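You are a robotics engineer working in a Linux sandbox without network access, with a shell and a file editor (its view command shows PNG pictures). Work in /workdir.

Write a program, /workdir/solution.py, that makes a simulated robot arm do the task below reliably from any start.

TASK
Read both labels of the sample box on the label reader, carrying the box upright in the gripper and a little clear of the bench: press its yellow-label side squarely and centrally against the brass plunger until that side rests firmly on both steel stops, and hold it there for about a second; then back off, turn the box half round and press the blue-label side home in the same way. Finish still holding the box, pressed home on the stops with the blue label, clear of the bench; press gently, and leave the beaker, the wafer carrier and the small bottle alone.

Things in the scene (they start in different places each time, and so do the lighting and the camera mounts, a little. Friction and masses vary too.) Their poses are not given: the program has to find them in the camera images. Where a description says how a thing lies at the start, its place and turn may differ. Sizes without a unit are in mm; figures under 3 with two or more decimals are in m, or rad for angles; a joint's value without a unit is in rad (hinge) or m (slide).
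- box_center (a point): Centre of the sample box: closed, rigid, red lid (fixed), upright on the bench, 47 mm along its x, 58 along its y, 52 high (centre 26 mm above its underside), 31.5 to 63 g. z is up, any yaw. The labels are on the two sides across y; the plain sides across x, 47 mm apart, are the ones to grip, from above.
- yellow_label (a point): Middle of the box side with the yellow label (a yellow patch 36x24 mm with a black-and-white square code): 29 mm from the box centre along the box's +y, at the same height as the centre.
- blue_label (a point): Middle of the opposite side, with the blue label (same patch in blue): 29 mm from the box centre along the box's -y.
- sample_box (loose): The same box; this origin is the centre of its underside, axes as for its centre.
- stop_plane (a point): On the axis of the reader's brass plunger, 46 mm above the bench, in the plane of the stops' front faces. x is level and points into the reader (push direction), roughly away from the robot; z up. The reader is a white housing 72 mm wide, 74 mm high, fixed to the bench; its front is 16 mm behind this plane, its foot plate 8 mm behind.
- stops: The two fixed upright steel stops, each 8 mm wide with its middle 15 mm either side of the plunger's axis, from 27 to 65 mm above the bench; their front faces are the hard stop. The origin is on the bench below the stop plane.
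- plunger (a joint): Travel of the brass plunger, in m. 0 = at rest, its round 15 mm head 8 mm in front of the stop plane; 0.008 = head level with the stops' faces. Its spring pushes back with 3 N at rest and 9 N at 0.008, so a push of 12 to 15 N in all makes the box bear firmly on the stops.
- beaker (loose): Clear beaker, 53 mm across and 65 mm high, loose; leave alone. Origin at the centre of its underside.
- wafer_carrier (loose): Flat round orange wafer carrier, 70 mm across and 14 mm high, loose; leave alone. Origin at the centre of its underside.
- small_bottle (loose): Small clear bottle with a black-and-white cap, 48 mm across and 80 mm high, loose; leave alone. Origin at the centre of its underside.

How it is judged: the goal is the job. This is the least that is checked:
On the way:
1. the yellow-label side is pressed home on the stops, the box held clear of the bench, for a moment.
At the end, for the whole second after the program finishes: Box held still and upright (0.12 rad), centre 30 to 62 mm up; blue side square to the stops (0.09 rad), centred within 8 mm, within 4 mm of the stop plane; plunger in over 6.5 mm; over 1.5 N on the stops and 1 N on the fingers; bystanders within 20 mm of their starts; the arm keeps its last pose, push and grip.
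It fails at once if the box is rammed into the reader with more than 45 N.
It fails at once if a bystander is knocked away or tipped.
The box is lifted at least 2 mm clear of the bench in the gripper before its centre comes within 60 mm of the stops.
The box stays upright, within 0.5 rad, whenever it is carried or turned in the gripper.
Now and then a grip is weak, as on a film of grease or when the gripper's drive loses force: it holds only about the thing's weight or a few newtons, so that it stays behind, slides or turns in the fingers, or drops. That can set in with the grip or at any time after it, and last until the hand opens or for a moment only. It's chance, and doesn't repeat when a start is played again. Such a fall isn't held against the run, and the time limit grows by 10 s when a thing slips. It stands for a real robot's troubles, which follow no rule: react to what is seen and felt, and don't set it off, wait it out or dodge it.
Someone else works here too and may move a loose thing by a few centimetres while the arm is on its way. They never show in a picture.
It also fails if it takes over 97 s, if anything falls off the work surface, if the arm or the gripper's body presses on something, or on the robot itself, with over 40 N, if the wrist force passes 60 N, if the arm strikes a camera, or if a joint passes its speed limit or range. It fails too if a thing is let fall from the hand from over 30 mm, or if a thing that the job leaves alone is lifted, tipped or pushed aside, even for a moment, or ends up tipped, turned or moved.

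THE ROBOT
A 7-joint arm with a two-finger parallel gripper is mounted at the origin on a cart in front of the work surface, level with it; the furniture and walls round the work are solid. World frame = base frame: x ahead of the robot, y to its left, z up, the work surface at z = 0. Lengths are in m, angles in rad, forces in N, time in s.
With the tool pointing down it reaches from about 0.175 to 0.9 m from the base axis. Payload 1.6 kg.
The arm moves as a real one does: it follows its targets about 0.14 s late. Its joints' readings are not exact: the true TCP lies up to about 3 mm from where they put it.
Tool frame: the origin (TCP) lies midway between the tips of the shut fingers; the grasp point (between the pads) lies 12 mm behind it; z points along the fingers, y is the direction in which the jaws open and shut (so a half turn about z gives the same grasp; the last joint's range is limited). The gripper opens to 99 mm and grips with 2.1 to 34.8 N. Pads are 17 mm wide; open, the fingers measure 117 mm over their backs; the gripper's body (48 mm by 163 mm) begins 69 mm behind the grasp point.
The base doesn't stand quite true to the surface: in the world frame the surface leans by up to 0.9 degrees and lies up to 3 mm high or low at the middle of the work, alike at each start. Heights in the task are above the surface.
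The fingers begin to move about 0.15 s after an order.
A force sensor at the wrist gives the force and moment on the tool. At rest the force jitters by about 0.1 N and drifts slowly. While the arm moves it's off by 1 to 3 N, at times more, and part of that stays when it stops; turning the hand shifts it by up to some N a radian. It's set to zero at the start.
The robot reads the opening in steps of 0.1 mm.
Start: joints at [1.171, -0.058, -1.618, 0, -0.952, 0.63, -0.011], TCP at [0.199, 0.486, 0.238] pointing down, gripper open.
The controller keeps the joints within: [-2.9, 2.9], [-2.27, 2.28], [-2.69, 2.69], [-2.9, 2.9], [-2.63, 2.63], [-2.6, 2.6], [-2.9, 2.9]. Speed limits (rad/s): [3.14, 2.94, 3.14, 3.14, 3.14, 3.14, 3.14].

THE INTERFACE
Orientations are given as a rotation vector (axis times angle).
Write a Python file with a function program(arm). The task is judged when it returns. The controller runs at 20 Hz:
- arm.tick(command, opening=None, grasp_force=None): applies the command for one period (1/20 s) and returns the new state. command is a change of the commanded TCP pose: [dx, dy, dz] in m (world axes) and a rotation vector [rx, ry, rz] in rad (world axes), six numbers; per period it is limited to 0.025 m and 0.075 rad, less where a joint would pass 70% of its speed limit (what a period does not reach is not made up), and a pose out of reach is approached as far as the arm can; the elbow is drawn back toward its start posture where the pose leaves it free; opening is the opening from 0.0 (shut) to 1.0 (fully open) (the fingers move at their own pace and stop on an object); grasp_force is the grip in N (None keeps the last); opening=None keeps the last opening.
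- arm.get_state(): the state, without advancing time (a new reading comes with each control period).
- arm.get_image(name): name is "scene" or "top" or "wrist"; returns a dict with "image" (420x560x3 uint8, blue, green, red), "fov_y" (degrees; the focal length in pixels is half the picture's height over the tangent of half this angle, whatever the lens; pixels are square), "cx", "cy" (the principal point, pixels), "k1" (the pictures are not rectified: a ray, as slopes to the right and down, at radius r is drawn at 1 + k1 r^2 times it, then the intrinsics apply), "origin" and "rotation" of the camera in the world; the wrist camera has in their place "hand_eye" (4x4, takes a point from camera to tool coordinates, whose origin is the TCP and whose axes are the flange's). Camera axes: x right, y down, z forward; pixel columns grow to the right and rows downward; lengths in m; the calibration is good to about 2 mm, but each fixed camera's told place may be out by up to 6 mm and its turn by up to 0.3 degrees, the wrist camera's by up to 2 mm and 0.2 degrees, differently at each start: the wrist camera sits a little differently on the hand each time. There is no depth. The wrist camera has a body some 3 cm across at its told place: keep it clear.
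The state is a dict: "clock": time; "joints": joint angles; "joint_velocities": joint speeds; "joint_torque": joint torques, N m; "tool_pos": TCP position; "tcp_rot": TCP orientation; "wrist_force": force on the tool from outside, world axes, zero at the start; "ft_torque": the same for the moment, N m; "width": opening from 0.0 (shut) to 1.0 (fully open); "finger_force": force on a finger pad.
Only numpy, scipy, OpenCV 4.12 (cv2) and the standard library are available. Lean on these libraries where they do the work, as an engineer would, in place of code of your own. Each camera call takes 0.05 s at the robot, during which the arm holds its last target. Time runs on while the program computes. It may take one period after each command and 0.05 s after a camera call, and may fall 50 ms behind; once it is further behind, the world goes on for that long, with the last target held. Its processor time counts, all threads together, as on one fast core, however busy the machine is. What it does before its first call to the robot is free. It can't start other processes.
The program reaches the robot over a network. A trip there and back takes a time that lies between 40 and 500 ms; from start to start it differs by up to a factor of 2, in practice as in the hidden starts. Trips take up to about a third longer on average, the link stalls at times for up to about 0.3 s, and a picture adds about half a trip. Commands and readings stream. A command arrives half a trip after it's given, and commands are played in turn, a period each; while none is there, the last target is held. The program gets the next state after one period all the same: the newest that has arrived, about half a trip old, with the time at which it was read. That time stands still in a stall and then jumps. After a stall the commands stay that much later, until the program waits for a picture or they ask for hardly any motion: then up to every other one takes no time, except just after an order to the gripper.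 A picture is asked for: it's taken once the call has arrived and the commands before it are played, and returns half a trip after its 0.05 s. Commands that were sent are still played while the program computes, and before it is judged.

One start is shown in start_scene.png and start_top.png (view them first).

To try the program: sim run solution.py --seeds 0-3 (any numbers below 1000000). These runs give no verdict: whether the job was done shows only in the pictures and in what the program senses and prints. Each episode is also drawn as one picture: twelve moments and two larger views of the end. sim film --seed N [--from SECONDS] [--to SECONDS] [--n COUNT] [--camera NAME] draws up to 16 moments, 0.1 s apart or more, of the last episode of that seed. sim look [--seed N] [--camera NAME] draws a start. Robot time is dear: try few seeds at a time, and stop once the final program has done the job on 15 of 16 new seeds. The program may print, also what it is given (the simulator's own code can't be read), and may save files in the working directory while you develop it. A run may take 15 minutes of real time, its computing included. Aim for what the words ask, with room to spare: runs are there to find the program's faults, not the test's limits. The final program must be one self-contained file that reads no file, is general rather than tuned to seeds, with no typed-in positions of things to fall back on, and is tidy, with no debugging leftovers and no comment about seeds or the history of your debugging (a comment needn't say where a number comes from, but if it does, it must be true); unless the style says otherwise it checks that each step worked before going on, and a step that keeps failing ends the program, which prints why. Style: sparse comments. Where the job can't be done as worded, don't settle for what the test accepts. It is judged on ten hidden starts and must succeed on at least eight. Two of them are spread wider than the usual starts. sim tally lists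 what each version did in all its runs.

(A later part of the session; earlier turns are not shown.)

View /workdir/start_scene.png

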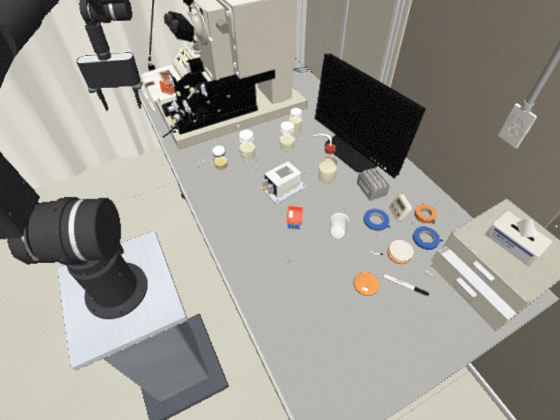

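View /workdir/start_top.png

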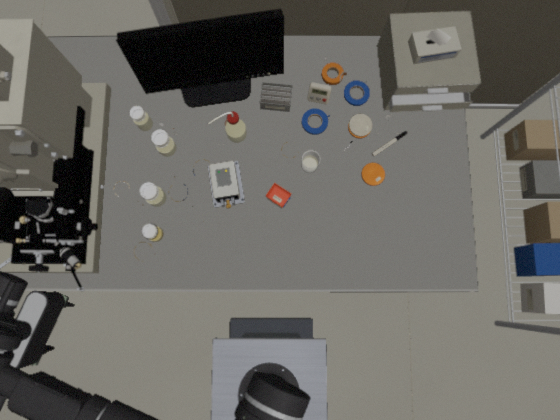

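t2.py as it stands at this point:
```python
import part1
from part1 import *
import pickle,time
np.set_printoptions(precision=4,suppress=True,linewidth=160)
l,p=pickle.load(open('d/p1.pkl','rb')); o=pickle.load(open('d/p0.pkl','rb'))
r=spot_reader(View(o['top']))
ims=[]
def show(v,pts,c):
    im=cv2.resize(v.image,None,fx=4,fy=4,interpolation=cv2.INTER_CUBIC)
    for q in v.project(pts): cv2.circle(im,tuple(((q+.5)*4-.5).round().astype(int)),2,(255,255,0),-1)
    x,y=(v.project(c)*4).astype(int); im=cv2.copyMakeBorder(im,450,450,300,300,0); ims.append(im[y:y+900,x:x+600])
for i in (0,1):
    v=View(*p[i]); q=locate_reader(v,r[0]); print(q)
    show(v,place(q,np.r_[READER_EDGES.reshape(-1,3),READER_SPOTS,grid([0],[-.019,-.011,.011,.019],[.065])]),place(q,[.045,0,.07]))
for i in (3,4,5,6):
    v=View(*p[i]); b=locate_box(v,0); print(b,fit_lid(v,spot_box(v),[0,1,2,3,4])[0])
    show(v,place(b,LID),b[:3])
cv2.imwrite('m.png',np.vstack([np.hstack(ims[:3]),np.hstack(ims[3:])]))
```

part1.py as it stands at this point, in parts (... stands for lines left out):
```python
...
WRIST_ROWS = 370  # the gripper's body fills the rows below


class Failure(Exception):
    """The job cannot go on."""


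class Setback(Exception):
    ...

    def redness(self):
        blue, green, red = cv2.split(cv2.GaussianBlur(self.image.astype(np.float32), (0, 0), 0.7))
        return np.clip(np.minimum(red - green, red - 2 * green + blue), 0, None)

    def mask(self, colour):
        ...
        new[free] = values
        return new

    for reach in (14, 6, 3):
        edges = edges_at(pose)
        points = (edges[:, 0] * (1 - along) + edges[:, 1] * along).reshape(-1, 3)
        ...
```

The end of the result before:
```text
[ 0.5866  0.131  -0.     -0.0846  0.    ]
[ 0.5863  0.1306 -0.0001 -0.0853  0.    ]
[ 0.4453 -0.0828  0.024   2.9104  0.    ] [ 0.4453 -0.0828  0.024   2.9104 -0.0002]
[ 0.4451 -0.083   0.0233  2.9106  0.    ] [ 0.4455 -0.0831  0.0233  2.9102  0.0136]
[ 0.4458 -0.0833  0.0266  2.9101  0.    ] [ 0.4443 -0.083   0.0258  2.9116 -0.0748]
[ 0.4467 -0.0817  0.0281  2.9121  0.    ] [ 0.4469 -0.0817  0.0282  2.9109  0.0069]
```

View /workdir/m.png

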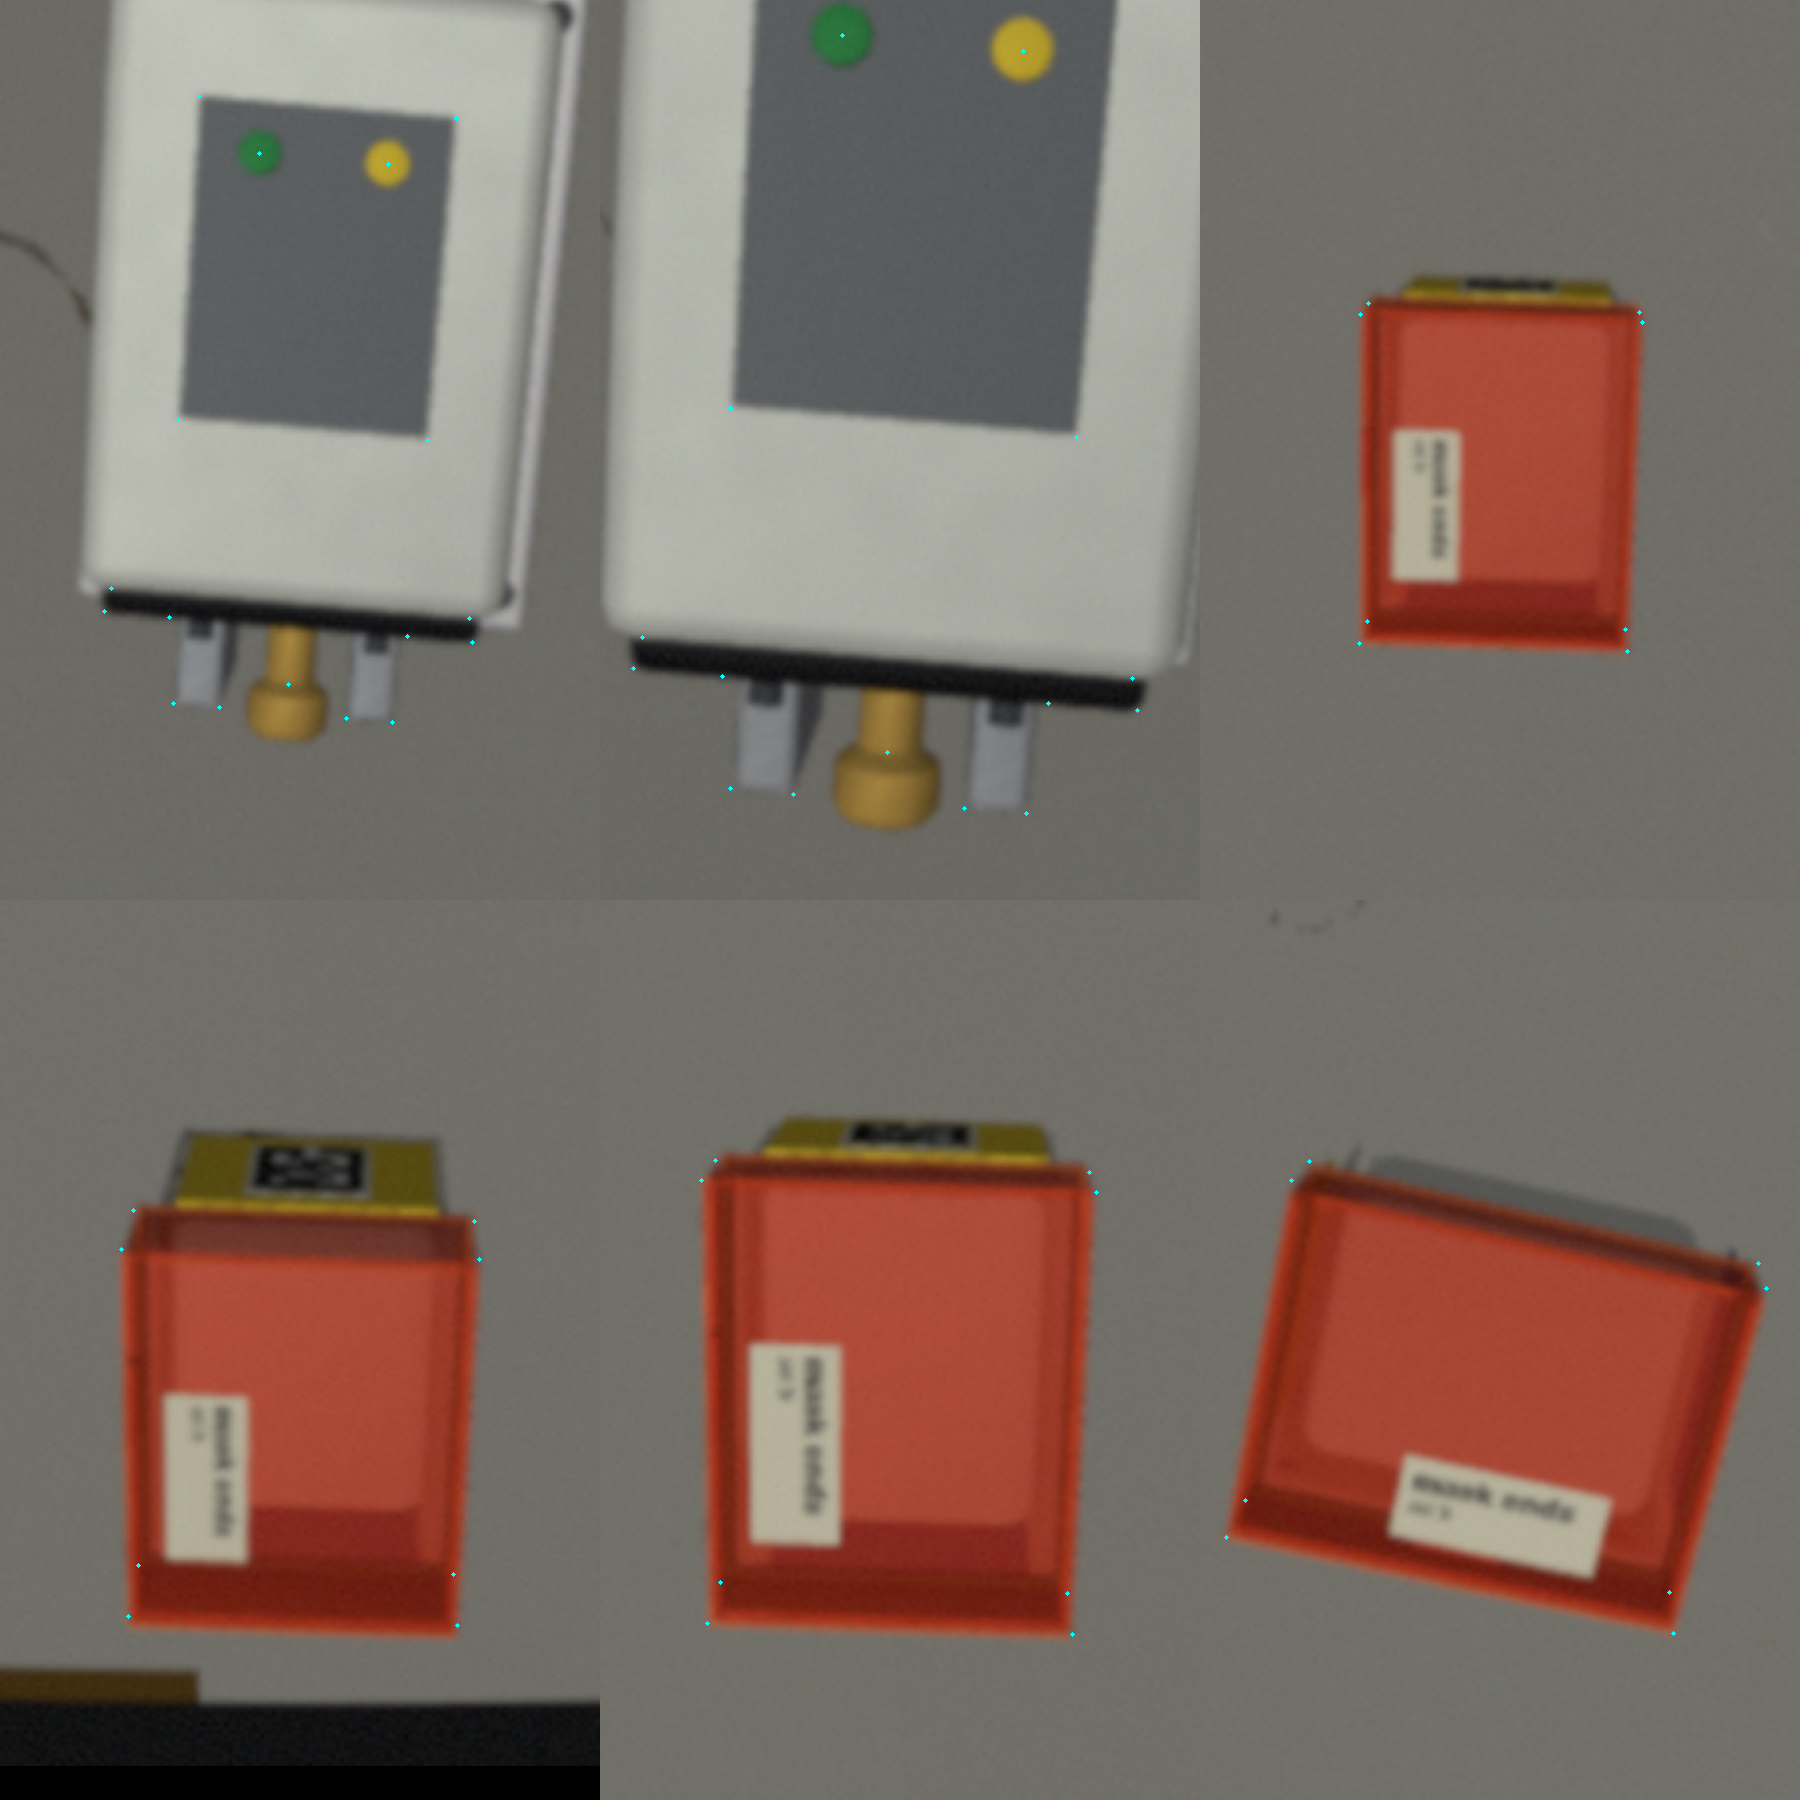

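```bash
cd /workdir; sed -i 's/red - 2 \* green + blue), 0, None)/red - 2 * green + blue), 0, 45)/; s/for reach in (14, 6, 3)/for reach in (10, 5, 3)/' part1.py; python3 t2.py
cat > part2.py <<'E'


class Hand:
    """Moves the downward-pointing hand and keeps track of its commanded pose."""

    def __init__(self, arm):
        self.arm = arm
        self.state = arm.get_state()
        self.pos = np.array(self.state["tool_pos"])
        self.heading = self.measured_heading()
        self.watch_grip = False

    def measured_heading(self):
        return azimuth(Rotation.from_rotvec(self.state["tcp_rot"]).apply([-1, 0, 0]))

    @property
    def force(self):
        return np.array(self.state["wrist_force"])

    @property
    def gap(self):
        return self.state["width"] * FULL_OPENING

    def grips_box(self):
        return abs(self.gap - 2 * BOX_HALF[1]) < 0.004

    def step(self, shift=(0, 0, 0), turn=0.0, **gripper):
        self.state = self.arm.tick(np.r_[shift, 0, 0, turn], **gripper)
        self.pos = self.pos + shift
        self.heading += turn
        if self.watch_grip and not self.grips_box():
            raise Setback("the box left the fingers")

    def mean_force(self, periods=4):
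        readings = []
        for _ in range(periods):
            self.step()
            readings.append(self.force)
        return np.mean(readings, 0)

    def move(self, target, heading=None, speed=0.25, via=None, stop=lambda: False):
        """Send a smooth move; returns False if the stop condition cut it short."""
        corners = np.array([self.pos, target] if via is None else [self.pos, via, target])
        marks = np.r_[0, np.cumsum(np.linalg.norm(np.diff(corners, axis=0), axis=1) + 1e-9)]
        turn = 0.0 if heading is None else heading - self.heading
        cruise = max(marks[-1] / speed, abs(turn) / TURN_RATE, 2 * PERIOD)
        ramp = np.hanning(int(np.clip(4 + 60 * marks[-1] + 6 * abs(turn), 4, 12)))[1:-1]
        rates = np.convolve(np.ones(int(np.ceil(cruise / PERIOD))), ramp)
        rates /= rates.sum()
        for rate, done in zip(rates, np.cumsum(rates)):
            point = np.array([np.interp(done * marks[-1], marks, axis) for axis in corners.T])
            self.step(point - self.pos, rate * turn)
            if stop():
                return False
        return True

    def settle(self):
        """Wait until the arm has come to rest at its commanded pose."""
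        still = 0
        for _ in range(50):
            self.step()
            near = (np.linalg.norm(self.state["tool_pos"] - self.pos) < 0.005
                    and abs(wrap(self.measured_heading() - self.heading)) < 0.02)
            still = still + 1 if near and np.abs(self.state["joint_velocities"]).max() < 0.015 else 0
            if still >= 2:
                return
        raise Failure("the arm does not reach its target")

    def look(self, in_hand=False):
        shot = self.arm.get_image("wrist")
        self.step()
        return View(shot, None if in_hand else self.state)

    def set_fingers(self, gap):
        """Move the fingers towards a gap and wait until they are there or have gripped."""
        self.step(opening=gap / FULL_OPENING, grasp_force=GRIP_FORCE)
        gaps = []
        for _ in range(60):
            self.step()
            gaps.append(self.gap)
            gripped = gap == 0 and self.state["finger_force"] > 1 and len(gaps) > 4 and np.ptp(gaps[-4:]) < 0.0003
            if gripped or abs(self.gap - gap) < 0.004:
                return


def wrist_angle(heading, point):
    """How far the last joint is turned with the hand at this heading over this point."""
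    return wrap(heading - azimuth(point))


def unwound(heading, point):
    """The same heading, counted so that turning to it never crosses the last joint's limit."""
    return azimuth(point) + wrist_angle(heading, point)


def at_height(point, z):
    return np.r_[point[:2], z]


class Job:
    def __init__(self, arm):
        self.hand = Hand(arm)
        self.top = View(arm.get_image("top"))
        self.box = spot_box(self.top)
        if self.box is None:
            raise Failure("the sample box is not in the top picture")
        self.map = BenchMap(self.top, self.box)
        self.front = None  # label on the box's +x side; in the hand, that side faces the camera
        self.grip = None   # pose of the box in the hand frame when it was gripped
        self.find_reader()
        spots = place(self.reader, grid((-0.10, -0.12, -0.14), (0, -0.02, 0.02, -0.04, 0.04), [0]))
        self.staging = spots[(self.map.crowding(spots) + 10 * np.linalg.norm(spots - spots[0], axis=1)).argmin()]

    def find_reader(self):
        hand = self.hand
        hand.step(opening=PICK_OPENING / FULL_OPENING)
        for rough in spot_reader(self.top)[:2]:
            for height in (0.135, 0.19):
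                target = place(rough, [0.012, 0, height])
                via = at_height((hand.pos + target) * 0.43, max(hand.pos[2], height))
                far = np.linalg.norm(target - hand.pos) > 0.3
                hand.move(target, unwound(rough[3], target), via=via if far else None)
                hand.settle()
                self.reader = locate_reader(hand.look(), rough)
                if self.reader is not None:
                    return
        raise Failure("the label reader was not found")

    def press_heading(self, front, label):
        """Heading that turns a label to the reader, or None if the last joint can't give it."""
        home = place(self.reader, [-BOX_HALF[0], 0, 0])
        heading = self.reader[3] + (0 if front == label else np.pi)
        return unwound(heading, home) if abs(wrist_angle(heading, home)) < WRIST_LIMIT else None

    def choose_grip(self, label):
        """Turn the box frame to the better of the two grips; returns that grip's heading."""
        def cost(flip):
            heading = self.box[3] + np.pi * flip
            front = OPPOSITE.get(self.front) if flip else self.front
            return (100 * (abs(wrist_angle(heading, self.box)) > WRIST_LIMIT)
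                    + 10 * (front is not None and self.press_heading(front, label) is None)
                    + abs(unwound(heading, self.box) - self.hand.heading))

        if cost(True) < cost(False):
            self.box[3] += np.pi
            self.front = OPPOSITE.get(self.front)
        return unwound(self.box[3], self.box)

    def see_box(self):
        """Update the box's pose and label from a wrist picture; returns whether it was seen."""
        self.hand.settle()
        view = self.hand.look()
        pose = locate_box(view, self.reader[2])
        if pose is None:
            rough = spot_box(view)
            if rough is not None:
                self.box[:2] = rough[:2]
            return False
        pose[3] = self.hand.heading + wrap(2 * (pose[3] - self.hand.heading)) / 2
        self.box, self.front = pose, read_label(view, pose)
        return True

    def hover(self, label):
        """Bring the open hand just above the box, lined up with it."""
        hand, bench = self.hand, self.reader[2]
        misses, seen = 0, False
        for _ in range(9):
            heading = self.choose_grip(label)
            offset, turn = np.linalg.norm(self.box[:2] - hand.pos[:2]), abs(heading - hand.heading)
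            lid = self.box[2] + BOX_HALF[2]
            if seen and self.front and offset < 0.006 and turn < 0.06 and hand.pos[2] < lid + 0.025:
                return heading
            if misses:
                height = bench + TRAVEL_HEIGHT + 0.07 * misses
            elif seen and offset < 0.04 and turn < 0.4:
                height = lid + 0.016
            else:
                height = bench + TRAVEL_HEIGHT
            if hand.pos[2] < height - 0.01:
                hand.move(at_height(hand.pos, height), speed=0.15)
            ahead = 0.025 * direction(heading) if seen and self.front is None else 0
            hand.move(at_height(self.box[:3] + ahead, height), heading)
            seen = self.see_box()
            misses = 0 if seen else misses + 1
            if misses > 2:
                raise Failure("the box is lost or no longer upright")
        raise Failure("could not line the hand up with the box and its label")

    def pick(self, label):
        hand = self.hand
        heading = self.hover(label)
        grasp = self.box[:3] - [0, 0, GRASP_DEPTH]
        hand.move(at_height(grasp, hand.pos[2]), heading)
        rest = hand.force

        def blocked():
            return hand.force[2] - rest[2] > 7

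        past_lid = at_height(grasp, self.box[2] + BOX_HALF[2] - 0.008)
        if not (hand.move(past_lid, speed=0.05, stop=blocked) and hand.move(grasp, speed=0.06, stop=blocked)):
            hand.move(hand.pos + [0, 0, 0.04])
            raise Setback("the fingers met something on the way down")
        hand.settle()
        hand.set_fingers(0)
        self.grip = np.array([0, 0, GRASP_DEPTH, 0, 0])
        pose = self.box_in_hand()
        if not hand.grips_box() or pose is None or abs(pose[0]) > 0.008 or abs(pose[4]) > 0.12:
            raise Setback("the fingers did not close squarely on the box")
        self.grip = pose
        hand.watch_grip = True
        hand.move(hand.pos + [0, 0, PLUNGER_HEIGHT - BOX_HALF[2]], speed=0.06)
        hand.settle()
        self.check_grip()

    def box_in_hand(self):
        """Pose of the gripped box in the hand frame, or None."""
        view = self.hand.look(in_hand=True)
        for drop in (0, 0.010, 0.020):
            pose, share = fit_lid(view, self.grip - [0, 0, drop, 0, 0], [0, 1, 2, 3, 4])
            if share > 0.8:
                return pose
        return None

    def check_grip(self):
        pose = self.box_in_hand()
        print("  grip", None if pose is None else np.round(pose - self.grip, 4), round(self.hand.state["finger_force"], 1))
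        if pose is None or np.linalg.norm(pose[:3] - self.grip[:3]) > 0.0025 or abs(pose[4] - self.grip[4]) > 0.05:
            raise Setback("the box slipped in the fingers")

    def carry_to_staging(self, heading):
        hand = self.hand
        target = self.staging + [0, 0, PLUNGER_HEIGHT - self.grip[2]]
        hand.move(target, heading, speed=0.15, via=self.map.detour(hand.pos, target))

    def back_off(self):
        """Withdraw along the plunger's axis if the hand is in front of the stops."""
        hand, axis = self.hand, direction(self.reader[3])
        offset = (hand.pos - self.reader[:3])[:2]
        if np.linalg.norm(offset) < 0.075:
            hand.move(hand.pos - axis * (0.085 + offset @ axis[:2]), speed=0.08)

    def put_down(self):
        """Lower the box until the bench is felt, and open the hand."""
        hand = self.hand
        hand.watch_grip = False
        if self.grip is not None and hand.grips_box():
            hand.settle()
            pose = self.box_in_hand()
            if pose is not None:
                underside = place(pose, grid(*np.outer(BOX_HALF, (-1, 1))))[:, 2].min()
                hand.move(at_height(hand.pos, min(hand.pos[2], self.reader[2] - underside + 0.005)), speed=0.06)
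            rest = hand.force
            lowest = self.reader[2] + BOX_HALF[2] - GRASP_DEPTH - 0.006
            hand.move(at_height(hand.pos, lowest), speed=0.012, stop=lambda: hand.force[2] - rest[2] > 3)
        hand.set_fingers(PICK_OPENING)
        if self.grip is not None:
            self.box = np.r_[hand.pos[:2], self.reader[2] + BOX_HALF[2], hand.heading, 0]
        self.grip = None

    def present(self, label):
        """Bring the box to the staging point with the label towards the reader."""
        for _ in range(3):
            if self.grip is None:
                self.pick(label)
            heading = self.press_heading(self.front, label)
            if heading is not None:
                self.carry_to_staging(heading)
                self.hand.settle()
                self.check_grip()
                return
            print(f"the wrist can't turn the {label} label to the reader: regripping")
            side = np.sign(wrist_angle(self.hand.heading, self.hand.pos)) or 1
            self.carry_to_staging(azimuth(self.staging) + side * np.pi / 2)
            self.put_down()
        raise Failure(f"found no grip that turns the {label} label to the reader")

    def press(self, label):
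        hand, axis = self.hand, direction(self.reader[3])
        heading = self.press_heading(self.front, label) - self.grip[3]
        # The fingers centre the box, so a sideways offset in the picture is the camera's error.
        reach = BOX_HALF[0] + self.grip[0] * (1 if self.front == label else -1)
        home = place(self.reader, [-reach, -self.grip[1], PLUNGER_HEIGHT - self.grip[2]])
        hand.move(home - axis * (PLUNGER_TRAVEL + 0.007), heading, speed=0.08, via=home - axis * 0.045)
        hand.settle()
        self.check_grip()
        rest = hand.mean_force()
        held = 0
        for _ in range(300):
            push = (rest - hand.force) @ axis
            depth = (hand.state["tool_pos"] - home) @ axis
            if depth > 0.007:
                raise Setback("the box gave way in the fingers")
            held = held + 1 if abs(push - PUSH) < 1.2 else 0
            if held > 30:
                break
            hand.step(axis * PERIOD * np.clip(0.0004 * (PUSH - push), -0.005, 0.005))
        else:
            raise Setback("the push did not settle")
        self.check_grip()
        print(f"{label} label pressed home with {push:.1f} N", depth)

    def run(self):
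        labels, setbacks = ["yellow", "blue"], 0
        while True:
            try:
                self.present(labels[0])
                self.press(labels[0])
                labels.pop(0)
                if not labels:
                    return
                self.back_off()
            except Setback as setback:
                print(f"{setback}: taking a new grip")
                setbacks += 1
                self.hand.watch_grip = False
                if self.grip is not None and self.hand.grips_box():
                    self.back_off()
                self.put_down()
                if setbacks >= MAX_SETBACKS:
                    raise Failure(f"{setback}, after {setbacks} tries") from None


def program(arm):
    cv2.setNumThreads(1)
    try:
        Job(arm).run()
    except Failure as failure:
        print(f"stopped: {failure}")
E
python3 - <<'E'
s=open('part1.py').read()
s=s.replace('''

class Failure''','''
PERIOD = 0.05
FULL_OPENING = 0.099
PICK_OPENING = 0.070
GRASP_DEPTH = 0.012
GRIP_FORCE = 34.0
PUSH = 13.5
TRAVEL_HEIGHT = 0.095
TURN_RATE = 1.3
WRIST_LIMIT = 2.83
MAX_SETBACKS = 6


class Failure''',1)
open('solution.py','w').write(s+open('part2.py').read())
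E
cat > rec.py <<'E'

import pickle as _pk, builtins as _b
_program=program
class _Rec:
    def __init__(s,a): s.a=a; s.log=[]; s.pics=[]; s.msg=[]; s.st=a.get_state()
    def tick(s,c,**k):
        s.st=s.a.tick(c,**k); s.log.append((np.array(c),k,s.st)); return s.st
    def get_state(s): return s.a.get_state()
    def get_image(s,n):
        im=s.a.get_image(n); s.pics.append((n,im,len(s.log))); return im
def program(arm):
    r=_Rec(arm)
    def pr(*a):
        r.msg.append((len(r.log),a)); _b.print('%.1f'%r.st['clock'],*a)
    globals()['print']=pr
    try: _program(r)
    finally:
        for n in ('wrist','scene'): r.get_image(n)
        for _ in range(20): r.tick(np.zeros(6))
        tag='%05d'%(abs(r.pics[0][1]['origin'][0]*1e7)%1e5); _b.print('log',tag)
        _pk.dump((r.log,r.pics,r.msg),open(f'd/r{tag}.pkl','wb'))
E
cat solution.py rec.py > dev.py; sim run dev.py --seeds 0
```

```text
[ 0.5866  0.131  -0.     -0.0846  0.    ]
[ 0.5863  0.1306 -0.0001 -0.0853  0.    ]
[ 0.4464 -0.0831  0.0284  2.91    0.    ] [ 0.4463 -0.0831  0.0283  2.91   -0.004 ]
[ 0.4465 -0.0834  0.0263  2.9111  0.    ] [ 0.4466 -0.0834  0.0263  2.911   0.0064]
[ 0.4462 -0.0835  0.0286  2.9103  0.    ] [ 0.4452 -0.0833  0.028   2.9113 -0.0516]
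[ 0.4466 -0.0822  0.0302  2.9119  0.    ] [ 0.4467 -0.0822  0.0303  2.911   0.0053]
seed 0: ran (40.15 s)
  peaks (forces smoothed over 0.04 s; joint_speed as a share of its limit): {'wrist_N': 13.65, 'joint_speed': 0.41}
  printed:
    9.9   grip [-0.     -0.      0.      0.0007  0.0019] 33.9
    12.4   grip [-0.     -0.     -0.      0.0008  0.0013] 33.9
    13.8   grip [-0.0001 -0.     -0.      0.001   0.0024] 33.9
    22.6   grip [-0.0003  0.     -0.0002  0.0017 -0.0032] 33.9
    22.6 yellow label pressed home with 13.3 N -0.0015267019988107686
    27.5   grip [ 0.     -0.0001  0.      0.0013  0.0028] 33.9
    29.1   grip [ 0.     -0.0001  0.      0.0014  0.0023] 33.9
    37.4   grip [-0.     -0.0001  0.      0.0027  0.0113] 33.9
    37.4 blue label pressed home with 12.9 N 0.0001962984272891134
    log 02085
seed 0 drawn, picture: /workdir/pics/film_3_0.png
1 run
```

View /workdir/pics/film_3_0.png

```bash
cd /workdir; cat > an.py <<'E'
import sys,pickle,numpy as np,cv2
from solution import *
np.set_printoptions(precision=2,suppress=True,linewidth=170)
log,pics,msg=pickle.load(open(f'd/r{sys.argv[1]}.pkl','rb'))
t0,t1,st=float(sys.argv[2]),float(sys.argv[3]),int(sys.argv[4])
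cmd=np.cumsum([c[:3] for c,k,s in log],0)+log[0][2]['tool_pos']
I=[i for i,(c,k,s) in enumerate(log) if t0<=s['clock']<=t1]
s0=log[I[0]][2]; h=azimuth(Rotation.from_rotvec(s0['tcp_rot']).apply([-1,0,0])); R=Rotation.from_euler('z',h).as_matrix()
for i in I[::st]:
    c,k,s=log[i]
    r=(Rotation.from_rotvec(s['tcp_rot'])*Rotation.from_rotvec(s0['tcp_rot']).inv()).as_rotvec()@R
    print('%.2f'%s['clock'],(cmd[i]-s0['tool_pos'])@R*1e3,(s['tool_pos']-s0['tool_pos'])@R*1e3,r*1e3,'F',(s['wrist_force']-s0['wrist_force'])@R,'M',(s['ft_torque']-s0['ft_torque'])@R*10,'%.1f %.1f'%(s['width']*99,s['finger_force']))
E
python3 an.py 02085 13.7 24 3; python3 an.py 02085 29 39 4
```

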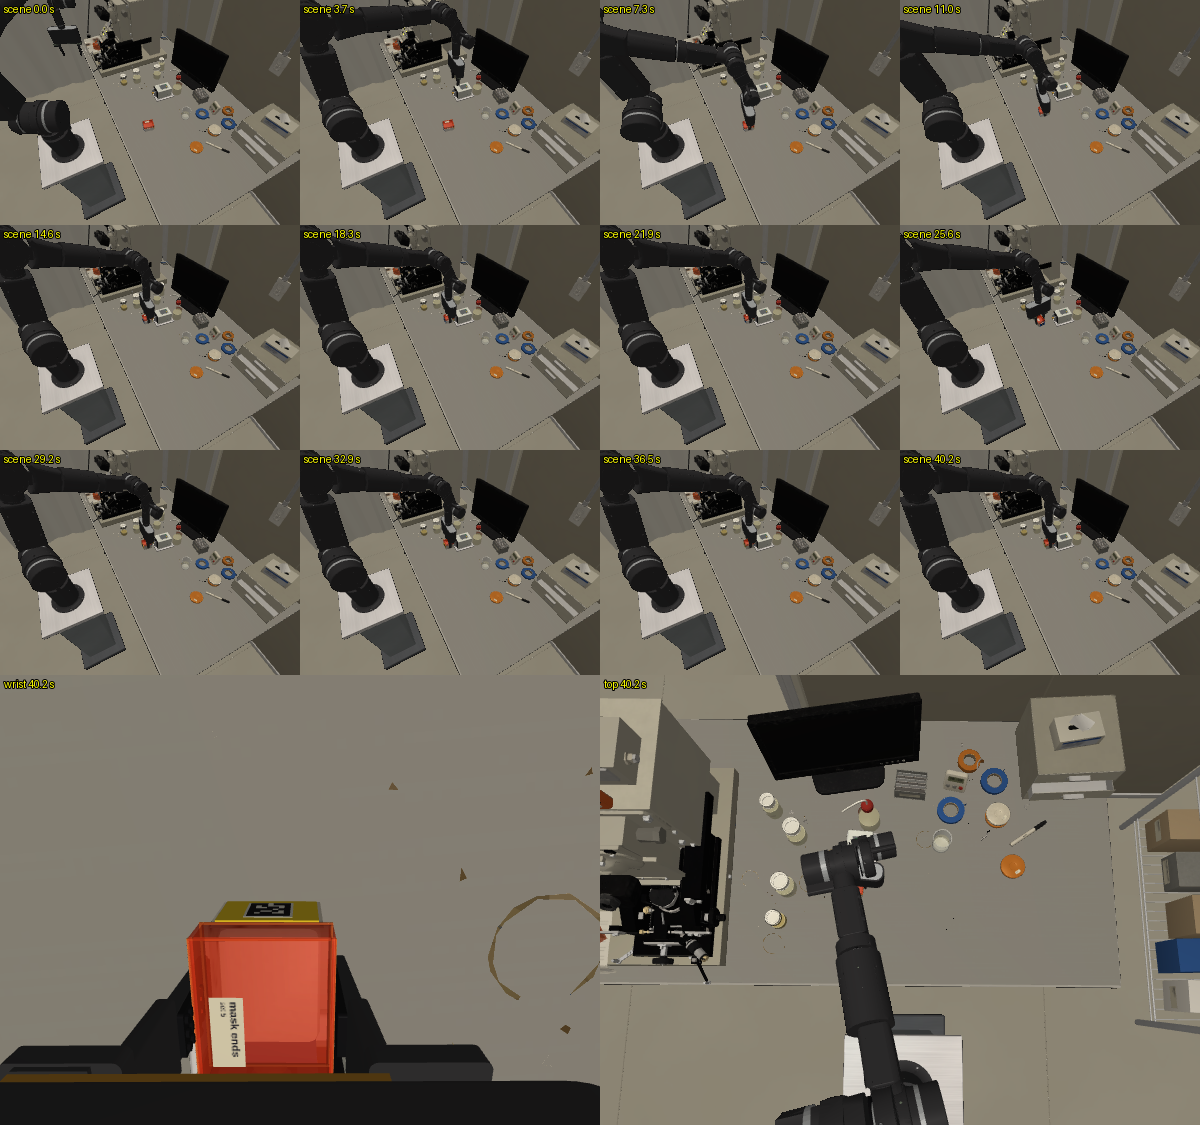

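```text
13.83 [-0.02 -0.48 -0.73] [0. 0. 0.] [0. 0. 0.] F [0. 0. 0.] M [0. 0. 0.] 46.4 33.9
13.99 [-0.02 -0.48 -0.73] [0.18 0.06 0.15] [ 0.1  -0.29 -0.  ] F [-0.    0.15  0.23] M [-0.04  0.09  0.1 ] 46.4 33.9
14.14 [ 0.48 -0.48 -0.73] [0.33 0.11 0.27] [ 0.23 -0.62 -0.03] F [ 0.08  0.28 -0.11] M [ 0.05  0.13 -0.05] 46.4 33.9
14.28 [ 1.23 -0.48 -0.73] [0.53 0.05 0.3 ] [ 0.21 -0.58 -0.06] F [-0.05  0.19  0.07] M [-0.11  0.1   0.21] 46.4 33.9
14.44 [ 1.98 -0.48 -0.73] [1.24 0.02 0.08] [ 0.15 -0.4  -0.13] F [ 0.13  0.09 -0.09] M [-0.04  0.11 -0.12] 46.4 33.9
14.59 [ 2.73 -0.48 -0.73] [ 1.96  0.01 -0.08] [ 0.11 -0.32 -0.14] F [ 0.06  0.08 -0.17] M [-0.03  0.07  0.04] 46.4 33.9
14.74 [ 3.48 -0.48 -0.73] [ 2.68  0.01 -0.09] [ 0.11 -0.29 -0.13] F [ 0.05 -0.01 -0.21] M [-0.08  0.08  0.02] 46.4 33.9
14.89 [ 4.23 -0.48 -0.73] [ 3.28 -0.04 -0.1 ] [-0.01  0.1  -0.14] F [ 0.11 -0.07  0.04] M [-0.11  0.    0.08] 46.4 33.9
15.03 [ 4.98 -0.48 -0.73] [ 3.9  -0.07 -0.08] [-0.1   0.33 -0.13] F [ 0.11 -0.04 -0.01] M [-0.03  0.06  0.  ] 46.4 33.9
15.18 [ 5.73 -0.48 -0.73] [ 4.57 -0.11 -0.1 ] [-0.18  0.56 -0.15] F [-0.09  0.13  0.09] M [-0.08  0.27  0.07] 46.4 33.9
15.34 [ 6.48 -0.48 -0.73] [ 5.44 -0.08 -0.09] [-0.12  0.38 -0.13] F [-0.06 -0.07 -0.1 ] M [-0.06 -0.05  0.03] 46.4 33.9
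15.49 [ 7.23 -0.48 -0.73] [ 5.72 -0.16 -0.2 ] [-0.47  1.56 -0.06] F [-1.71  0.01  0.27] M [0.06 3.09 0.13] 46.4 33.9
15.64 [ 7.89 -0.48 -0.73] [ 5.86 -0.24 -0.46] [-0.84  3.01  0.  ] F [-2.88 -0.12  0.47] M [0.09 5.61 0.09] 46.4 33.9
15.79 [ 8.52 -0.48 -0.73] [ 6.65 -0.25 -0.43] [-0.75  2.76 -0.07] F [-3.36  0.28  0.12] M [ 0.16  6.88 -0.03] 46.4 33.9
15.94 [ 9.1  -0.48 -0.73] [ 7.32 -0.25 -0.41] [-0.69  2.65 -0.08] F [-4.17  0.51 -0.08] M [0.29 7.84 0.08] 46.4 33.9
16.09 [ 9.65 -0.48 -0.73] [ 7.92 -0.26 -0.4 ] [-0.7   2.66 -0.09] F [-4.58  0.49 -0.13] M [0.42 8.55 0.11] 46.4 33.9
16.24 [10.18 -0.48 -0.73] [ 8.58 -0.25 -0.4 ] [-0.62  2.42 -0.12] F [-5.06  0.08 -0.36] M [ 0.18  9.53 -0.12] 46.4 33.9
16.38 [10.67 -0.48 -0.73] [ 9.02 -0.26 -0.4 ] [-0.68  2.64 -0.11] F [-5.65  0.23 -0.04] M [ 0.26 10.18  0.01] 46.4 33.9
16.54 [11.14 -0.48 -0.73] [ 9.4  -0.25 -0.41] [-0.76  3.01 -0.07] F [-5.71  0.3   0.05] M [ 0.37 10.39 -0.11] 46.4 33.9
16.69 [11.6  -0.48 -0.73] [ 9.67 -0.25 -0.41] [-0.78  3.23 -0.04] F [-6.08  0.53  0.09] M [ 0.48 10.89  0.03] 46.4 33.9
16.84 [12.04 -0.48 -0.73] [ 9.99 -0.25 -0.41] [-0.82  3.53 -0.06] F [-5.95  0.46  0.26] M [ 0.48 11.2  -0.04] 46.4 33.9
16.99 [12.48 -0.48 -0.73] [10.34 -0.24 -0.42] [-0.85  3.81 -0.04] F [-6.27  0.15  0.61] M [ 0.38 11.49  0.12] 46.4 33.9
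17.14 [12.91 -0.48 -0.73] [10.68 -0.27 -0.43] [-0.91  4.1  -0.06] F [-6.51  0.49  0.99] M [ 0.5  11.95  0.07] 46.4 33.9
17.29 [13.31 -0.48 -0.73] [11.   -0.25 -0.41] [-0.93  4.39 -0.06] F [-6.83  0.12  1.01] M [ 0.47 12.36  0.05] 46.4 33.9
17.44 [13.71 -0.48 -0.73] [11.33 -0.25 -0.41] [-0.96  4.62 -0.04] F [-7.09  0.06  1.09] M [ 0.45 12.84  0.03] 46.4 33.9
17.58 [14.09 -0.48 -0.73] [11.61 -0.26 -0.41] [-1.    4.89 -0.05] F [-7.39  0.11  1.15] M [ 0.43 13.09 -0.04] 46.4 33.9
17.74 [14.44 -0.48 -0.73] [11.94 -0.26 -0.4 ] [-1.02  5.1  -0.05] F [-7.86  0.16  1.42] M [ 0.43 13.4  -0.07] 46.4 33.9
17.89 [14.78 -0.48 -0.73] [12.17 -0.28 -0.46] [-1.13  5.47 -0.01] F [-7.91  0.58  1.25] M [ 0.56 13.9   0.06] 46.4 33.9
18.04 [15.11 -0.48 -0.73] [12.5  -0.26 -0.46] [-1.13  5.72 -0.03] F [-7.86  0.34  1.43] M [ 0.48 14.1  -0.1 ] 46.4 33.9
18.19 [15.43 -0.48 -0.73] [12.72 -0.3  -0.53] [-1.24  6.09 -0.02] F [-8.21  0.31  1.51] M [ 0.74 14.34 -0.02] 46.4 33.9
18.34 [15.75 -0.48 -0.73] [12.95 -0.3  -0.55] [-1.26  6.34 -0.02] F [-8.22  0.17  1.62] M [ 0.61 14.76 -0.09] 46.4 33.9
18.48 [16.06 -0.48 -0.73] [13.15 -0.29 -0.56] [-1.27  6.54 -0.02] F [-8.29  0.26  1.73] M [ 0.58 15.02  0.1 ] 46.4 33.9
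18.64 [16.36 -0.48 -0.73] [13.38 -0.32 -0.6 ] [-1.37  6.83  0.02] F [-8.73  0.38  1.94] M [ 0.88 15.22 -0.02] 46.4 33.9
18.79 [16.64 -0.48 -0.73] [13.56 -0.32 -0.62] [-1.39  7.18 -0.  ] F [-8.86  0.34  1.64] M [ 0.53 15.98  0.05] 46.4 33.9
18.94 [16.9  -0.48 -0.73] [13.55 -0.35 -0.72] [-1.53  7.93  0.02] F [-9.44  0.19  1.8 ] M [ 0.56 17.    0.07] 46.4 33.9
19.09 [17.13 -0.48 -0.73] [13.55 -0.36 -0.8 ] [-1.63  8.61  0.03] F [-10.05   0.16   2.02] M [ 0.54 17.64  0.21] 46.4 33.9
19.23 [17.32 -0.48 -0.73] [13.55 -0.36 -0.87] [-1.71  9.21  0.06] F [-10.39   0.59   2.31] M [ 0.75 18.17  0.07] 46.4 33.9
19.39 [17.5  -0.48 -0.73] [13.53 -0.41 -0.93] [-1.84  9.79  0.04] F [-10.71   0.52   2.16] M [ 0.64 18.69  0.08] 46.4 33.9
19.54 [17.66 -0.48 -0.73] [13.56 -0.41 -0.94] [-1.91 10.19  0.07] F [-11.01   0.39   2.37] M [ 0.78 19.15  0.2 ] 46.4 33.9
19.69 [17.8  -0.48 -0.73] [13.52 -0.43 -1.02] [-1.99 10.67  0.1 ] F [-11.07   0.56   2.16] M [ 0.92 19.28  0.33] 46.4 33.9
19.84 [17.93 -0.48 -0.73] [13.54 -0.42 -1.03] [-2.05 11.01  0.11] F [-11.43   0.67   2.42] M [ 0.95 19.97  0.16] 46.4 33.9
19.98 [18.04 -0.48 -0.73] [13.5  -0.45 -1.09] [-2.13 11.39  0.1 ] F [-11.58   0.51   2.23] M [ 0.92 20.12  0.11] 46.4 33.9
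20.13 [18.15 -0.48 -0.73] [13.52 -0.44 -1.1 ] [-2.15 11.7   0.09] F [-11.92   0.68   2.6 ] M [ 0.97 20.53  0.2 ] 46.4 33.9
20.29 [18.24 -0.48 -0.73] [13.5  -0.48 -1.15] [-2.22 12.01  0.09] F [-12.     0.68   2.51] M [ 1.04 20.71  0.21] 46.4 33.9
20.44 [18.32 -0.48 -0.73] [13.5  -0.47 -1.16] [-2.25 12.25  0.09] F [-12.11   0.75   2.65] M [ 1.15 20.92  0.12] 46.4 33.9
20.59 [18.4  -0.48 -0.73] [13.5  -0.49 -1.21] [-2.33 12.46  0.14] F [-12.     0.68   2.44] M [ 1.1  21.11  0.2 ] 46.4 33.9
20.73 [18.48 -0.48 -0.73] [13.5  -0.48 -1.21] [-2.34 12.65  0.13] F [-12.35   0.83   2.54] M [ 0.99 21.28  0.14] 46.4 33.9
20.88 [18.54 -0.48 -0.73] [13.49 -0.5  -1.23] [-2.38 12.89  0.12] F [-12.44   0.67   2.45] M [ 1.08 21.55  0.11] 46.4 33.9
21.04 [18.6  -0.48 -0.73] [13.5  -0.5  -1.26] [-2.42 13.05  0.17] F [-12.67   0.79   2.58] M [ 1.16 21.76  0.13] 46.4 33.9
21.19 [18.65 -0.48 -0.73] [13.47 -0.5  -1.27] [-2.44 13.27  0.12] F [-12.63   0.71   2.73] M [ 1.09 21.93  0.09] 46.4 33.9
21.34 [18.69 -0.48 -0.73] [13.48 -0.5  -1.26] [-2.45 13.37  0.15] F [-12.82   0.74   2.79] M [ 1.1  22.07  0.06] 46.4 33.9
21.48 [18.73 -0.48 -0.73] [13.48 -0.5  -1.29] [-2.45 13.48  0.14] F [-12.78   0.84   2.52] M [ 1.23 22.    0.04] 46.4 33.9
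21.64 [18.76 -0.48 -0.73] [13.48 -0.52 -1.3 ] [-2.51 13.58  0.13] F [-12.94   0.89   2.57] M [ 1.28 22.13  0.12] 46.4 33.9
21.79 [18.79 -0.48 -0.73] [13.48 -0.52 -1.3 ] [-2.54 13.67  0.13] F [-12.94   0.92   2.63] M [ 1.12 22.31  0.07] 46.4 33.9
21.94 [18.82 -0.48 -0.73] [13.48 -0.52 -1.28] [-2.56 13.74  0.16] F [-13.    0.9   2.5] M [ 1.02 22.56  0.08] 46.4 33.9
22.09 [18.85 -0.48 -0.73] [13.48 -0.52 -1.32] [-2.59 13.79  0.15] F [-13.05   0.76   2.71] M [ 0.82 22.36  0.12] 46.4 33.9
22.15 [18.87 -0.48 -0.73] [13.46 -0.52 -1.33] [-2.6  13.87  0.2 ] F [-13.2    0.78   2.63] M [ 0.81 22.34  0.1 ] 46.4 33.9
22.68 [17.31 -0.48 -0.73] [13.47 -0.53 -1.36] [-2.56 14.01  0.09] F [-13.04   0.64   2.52] M [ 1.02 22.5   0.14] 46.4 33.9
22.82 [ 7.59 -0.48 -0.73] [13.46 -0.54 -1.32] [-2.48 13.71  0.12] F [-11.62   1.58   1.65] M [ 1.85 20.43  0.24] 46.4 33.9
22.98 [-3.69 -0.48 -0.73] [10.72 -0.43 -1.34] [-0.25  6.45 -1.51] F [-6.45 -0.02 -1.23] M [-0.1  11.52 -0.01] 46.4 33.9
23.12 [-14.97  -0.48  -0.73] [ 4.51  0.1  -0.03] [ 2.09 -5.21 -1.47] F [0.6  0.3  0.31] M [ 0.24 -0.48  0.05] 46.4 33.9
23.27 [-26.25  -0.47  -0.73] [-7.09  0.21  1.09] [ 1.73 -5.15 -0.93] F [ 0.11  0.08 -0.01] M [0.09 0.01 0.05] 46.4 33.9
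23.43 [-37.22  -0.47  -0.73] [-19.86   0.13   0.46] [ 0.79 -2.32 -0.38] F [0.26 0.37 0.39] M [ 0.03 -0.05  0.06] 46.4 33.9
23.57 [-41.3   -0.47  -0.73] [-30.99   0.1    0.15] [ 0.38 -1.04 -0.12] F [ 0.77  0.07 -0.1 ] M [-0.15 -0.02 -0.07] 46.4 33.9
23.73 [-41.37  -0.48  -0.73] [-39.3    0.09   0.47] [ 0.32 -0.89  0.38] F [-0.12  0.01  0.26] M [-0.04  0.4   0.09] 46.4 33.9
23.88 [-41.83  -0.52  -0.73] [-40.41   0.18   0.39] [ 0.43 -1.23  8.8 ] F [0.35 0.17 0.36] M [-0.01 -0.15  0.07] 46.4 33.9
29.07 [ 0.18  0.49 -0.95] [0. 0. 0.] [0. 0. 0.] F [0. 0. 0.] M [0. 0. 0.] 46.4 33.9
29.27 [ 0.18  0.49 -0.95] [-0.09 -0.02  0.06] [-0.04  0.13 -0.01] F [-0.03 -0.07 -0.05] M [ 0.07 -0.    0.02] 46.4 33.9
29.47 [-0.82  0.49 -0.95] [-0.15  0.07 -0.15] [ 0.06 -0.18 -0.1 ] F [ 0.01 -0.18 -0.02] M [ 0.02 -0.06 -0.06] 46.4 33.9
29.66 [-1.82  0.49 -0.95] [-0.98  0.05 -0.25] [ 0.02 -0.09 -0.14] F [-0.07 -0.03 -0.33] M [-0.08  0.11 -0.02] 46.4 33.9
29.86 [-2.82  0.49 -0.95] [-1.86  0.08 -0.34] [ 0.09 -0.32 -0.12] F [-0.1  -0.39 -0.09] M [-0.1   0.07 -0.03] 46.4 33.9
30.07 [-3.82  0.49 -0.95] [-2.86  0.1  -0.3 ] [ 0.13 -0.38 -0.12] F [-0.1  -0.02 -0.06] M [ 0.03  0.19 -0.08] 46.4 33.9
30.15 [-4.82  0.49 -0.95] [-3.28  0.09 -0.3 ] [ 0.14 -0.37 -0.12] F [ 0.08 -0.05  0.17] M [-0.14  0.04  0.06] 46.4 33.9
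30.47 [-5.82  0.49 -0.95] [-4.45  0.08 -0.34] [ 0.13 -0.44 -0.12] F [-0.24 -0.2  -0.14] M [-0.01  0.14  0.17] 46.4 33.9
30.65 [-6.82  0.49 -0.95] [-5.21  0.05 -0.22] [ 0.09 -0.22 -0.09] F [-0.09 -0.16 -0.07] M [-0.01  0.03 -0.1 ] 46.4 33.9
30.87 [-7.82  0.49 -0.95] [-6.26  0.08 -0.31] [ 0.12 -0.38 -0.12] F [-0.01 -0.11  0.33] M [ 0.02 -0.12  0.04] 46.4 33.9
31.06 [-8.82  0.49 -0.95] [-7.23  0.07 -0.29] [ 0.11 -0.33 -0.1 ] F [0.01 0.03 0.06] M [ 0.    0.09 -0.18] 46.4 33.9
31.27 [-9.8   0.49 -0.95] [-7.42  0.25 -0.54] [ 0.78 -2.48  0.01] F [ 2.35 -0.28  0.31] M [-0.25 -4.19  0.01] 46.4 33.9
31.46 [-10.65   0.49  -0.95] [-8.15  0.29 -0.64] [ 0.92 -2.99  0.05] F [ 3.69 -0.38  0.46] M [-0.52 -6.27  0.12] 46.4 33.9
31.67 [-11.41   0.49  -0.95] [-9.07  0.31 -0.62] [ 0.89 -3.11 -0.01] F [ 4.26 -0.44  0.2 ] M [-0.59 -7.44 -0.02] 46.4 33.9
31.82 [-12.13   0.49  -0.95] [-9.82  0.3  -0.62] [ 0.78 -2.8  -0.07] F [ 4.66 -0.37  0.09] M [-0.46 -8.71 -0.05] 46.4 33.9
32.07 [-12.83   0.49  -0.95] [-10.72   0.31  -0.62] [ 0.79 -3.   -0.15] F [ 5.34 -0.44  0.08] M [-0.42 -9.8   0.11] 46.4 33.9
32.27 [-13.47   0.49  -0.95] [-11.18   0.31  -0.62] [ 0.84 -3.51 -0.13] F [ 5.86 -0.32  0.43] M [ -0.52 -10.32  -0.06] 46.4 33.9
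32.46 [-14.07   0.49  -0.95] [-11.66   0.31  -0.63] [ 0.93 -3.94 -0.08] F [ 6.24 -0.56  0.78] M [ -0.62 -10.9    0.05] 46.4 33.9
32.66 [-14.64   0.49  -0.95] [-12.12   0.31  -0.63] [ 0.97 -4.39 -0.11] F [ 6.37 -0.23  0.93] M [ -0.54 -11.38  -0.06] 46.4 33.9
32.87 [-15.19   0.49  -0.95] [-12.58   0.32  -0.62] [ 1.02 -4.8  -0.13] F [ 6.87 -0.37  1.45] M [ -0.63 -12.08   0.13] 46.4 33.9
33.07 [-15.7    0.49  -0.95] [-12.99   0.31  -0.62] [ 1.09 -5.19 -0.05] F [ 7.33 -0.49  1.8 ] M [ -0.86 -12.48   0.03] 46.4 33.9
33.26 [-16.19   0.49  -0.95] [-13.33   0.34  -0.68] [ 1.17 -5.67 -0.1 ] F [ 7.37 -0.51  1.67] M [ -0.67 -12.84   0.  ] 46.4 33.9
33.47 [-16.67   0.49  -0.95] [-13.7    0.34  -0.69] [ 1.25 -6.05 -0.05] F [ 7.77 -0.51  1.77] M [ -0.73 -13.42   0.18] 46.4 33.9
33.67 [-17.13   0.49  -0.95] [-13.99   0.38  -0.77] [ 1.37 -6.53 -0.04] F [ 7.83 -0.54  1.7 ] M [ -0.87 -13.85   0.04] 46.4 33.9
33.87 [-17.58   0.49  -0.95] [-14.43   0.37  -0.77] [ 1.39 -6.98 -0.04] F [ 8.28 -0.6   1.99] M [ -0.86 -14.36   0.05] 46.4 33.9
34.07 [-17.98   0.49  -0.95] [-14.81   0.42  -0.89] [ 1.54 -7.64 -0.05] F [ 8.63 -0.48  1.8 ] M [ -0.91 -14.88   0.04] 46.4 33.9
34.25 [-18.36   0.49  -0.95] [-15.08   0.43  -0.89] [ 1.61 -7.91 -0.04] F [ 8.79 -0.41  2.08] M [ -0.87 -15.09   0.08] 46.4 33.9
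34.46 [-18.72   0.49  -0.95] [-15.1    0.46  -0.99] [ 1.78 -8.89 -0.03] F [ 9.5  -0.49  2.27] M [ -0.83 -16.4   -0.14] 46.4 33.9
34.67 [-19.02   0.49  -0.95] [-15.07   0.49  -1.11] [ 1.95 -9.9  -0.02] F [10.13 -0.59  2.39] M [ -0.77 -17.39  -0.07] 46.4 33.9
34.86 [-19.26   0.49  -0.95] [-15.08   0.53  -1.2 ] [  2.09 -10.62  -0.03] F [10.79 -0.65  2.55] M [ -0.81 -18.42  -0.05] 46.4 33.9
35.07 [-19.47   0.49  -0.95] [-15.07   0.54  -1.29] [  2.22 -11.32  -0.03] F [11.29 -0.54  2.72] M [ -0.83 -19.09  -0.01] 46.4 33.9
35.26 [-19.63   0.49  -0.95] [-15.07   0.55  -1.35] [  2.29 -11.8   -0.03] F [11.61 -0.43  2.67] M [ -0.83 -19.84  -0.11] 46.4 33.9
35.47 [-19.76   0.49  -0.95] [-15.04   0.58  -1.4 ] [  2.39 -12.33  -0.05] F [12.18 -0.35  2.65] M [ -0.7  -20.35  -0.06] 46.4 33.9
35.66 [-19.87   0.49  -0.95] [-15.05   0.58  -1.43] [  2.46 -12.62  -0.02] F [12.26 -0.49  2.72] M [ -0.66 -20.73  -0.2 ] 46.4 33.9
35.87 [-19.95   0.49  -0.95] [-15.06   0.58  -1.42] [  2.46 -12.88  -0.05] F [12.51 -0.53  2.96] M [ -0.74 -20.94  -0.1 ] 46.4 33.9
36.06 [-20.03   0.49  -0.95] [-15.02   0.61  -1.51] [  2.55 -13.15  -0.04] F [12.57 -0.54  2.9 ] M [ -0.94 -21.11  -0.15] 46.4 33.9
36.27 [-20.1    0.49  -0.95] [-15.05   0.6   -1.48] [  2.55 -13.3   -0.03] F [12.75 -0.48  3.05] M [ -0.98 -21.39  -0.17] 46.4 33.9
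36.46 [-20.16   0.49  -0.95] [-15.03   0.61  -1.51] [  2.61 -13.52  -0.  ] F [12.82 -0.47  3.03] M [ -0.84 -21.67  -0.17] 46.4 33.9
36.67 [-20.21   0.49  -0.95] [-15.03   0.62  -1.52] [  2.65 -13.65   0.03] F [13.01 -0.6   2.96] M [ -1.03 -21.62  -0.05] 46.4 33.9
36.86 [-20.24   0.49  -0.95] [-15.04   0.62  -1.52] [  2.63 -13.74  -0.05] F [12.98 -0.53  3.07] M [ -1.05 -21.67  -0.03] 46.4 33.9
37.07 [-20.29   0.49  -0.95] [-15.04   0.64  -1.56] [  2.67 -13.87  -0.03] F [12.96 -0.6   3.02] M [ -0.93 -21.85  -0.1 ] 46.4 33.9
37.43 [-20.32   0.49  -0.95] [-15.01   0.62  -1.58] [  2.72 -14.09  -0.02] F [13.04 -0.37  3.1 ] M [ -0.68 -21.9   -0.21] 46.4 33.9
37.97 [-20.32   0.49  -0.95] [-15.03   0.63  -1.58] [  2.72 -14.06  -0.04] F [13.19 -0.28  2.98] M [ -0.56 -21.95  -0.05] 46.4 33.9
38.17 [-20.32   0.49  -0.95] [-15.02   0.63  -1.58] [  2.71 -14.08  -0.03] F [13.02 -0.29  3.  ] M [ -0.79 -21.84  -0.09] 46.4 33.9
38.36 [-20.32   0.49  -0.95] [-15.03   0.63  -1.58] [  2.73 -14.07  -0.03] F [13.07 -0.27  3.02] M [ -0.67 -21.83  -0.2 ] 46.4 33.9
38.57 [-20.32   0.49  -0.95] [-15.03   0.62  -1.57] [  2.72 -14.04  -0.02] F [12.98 -0.37  3.09] M [ -0.6  -21.86  -0.08] 46.4 33.9
38.77 [-20.32   0.49  -0.95] [-15.03   0.61  -1.57] [  2.72 -14.07  -0.  ] F [12.99 -0.31  3.03] M [ -0.83 -21.99  -0.1 ] 46.4 33.9
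```

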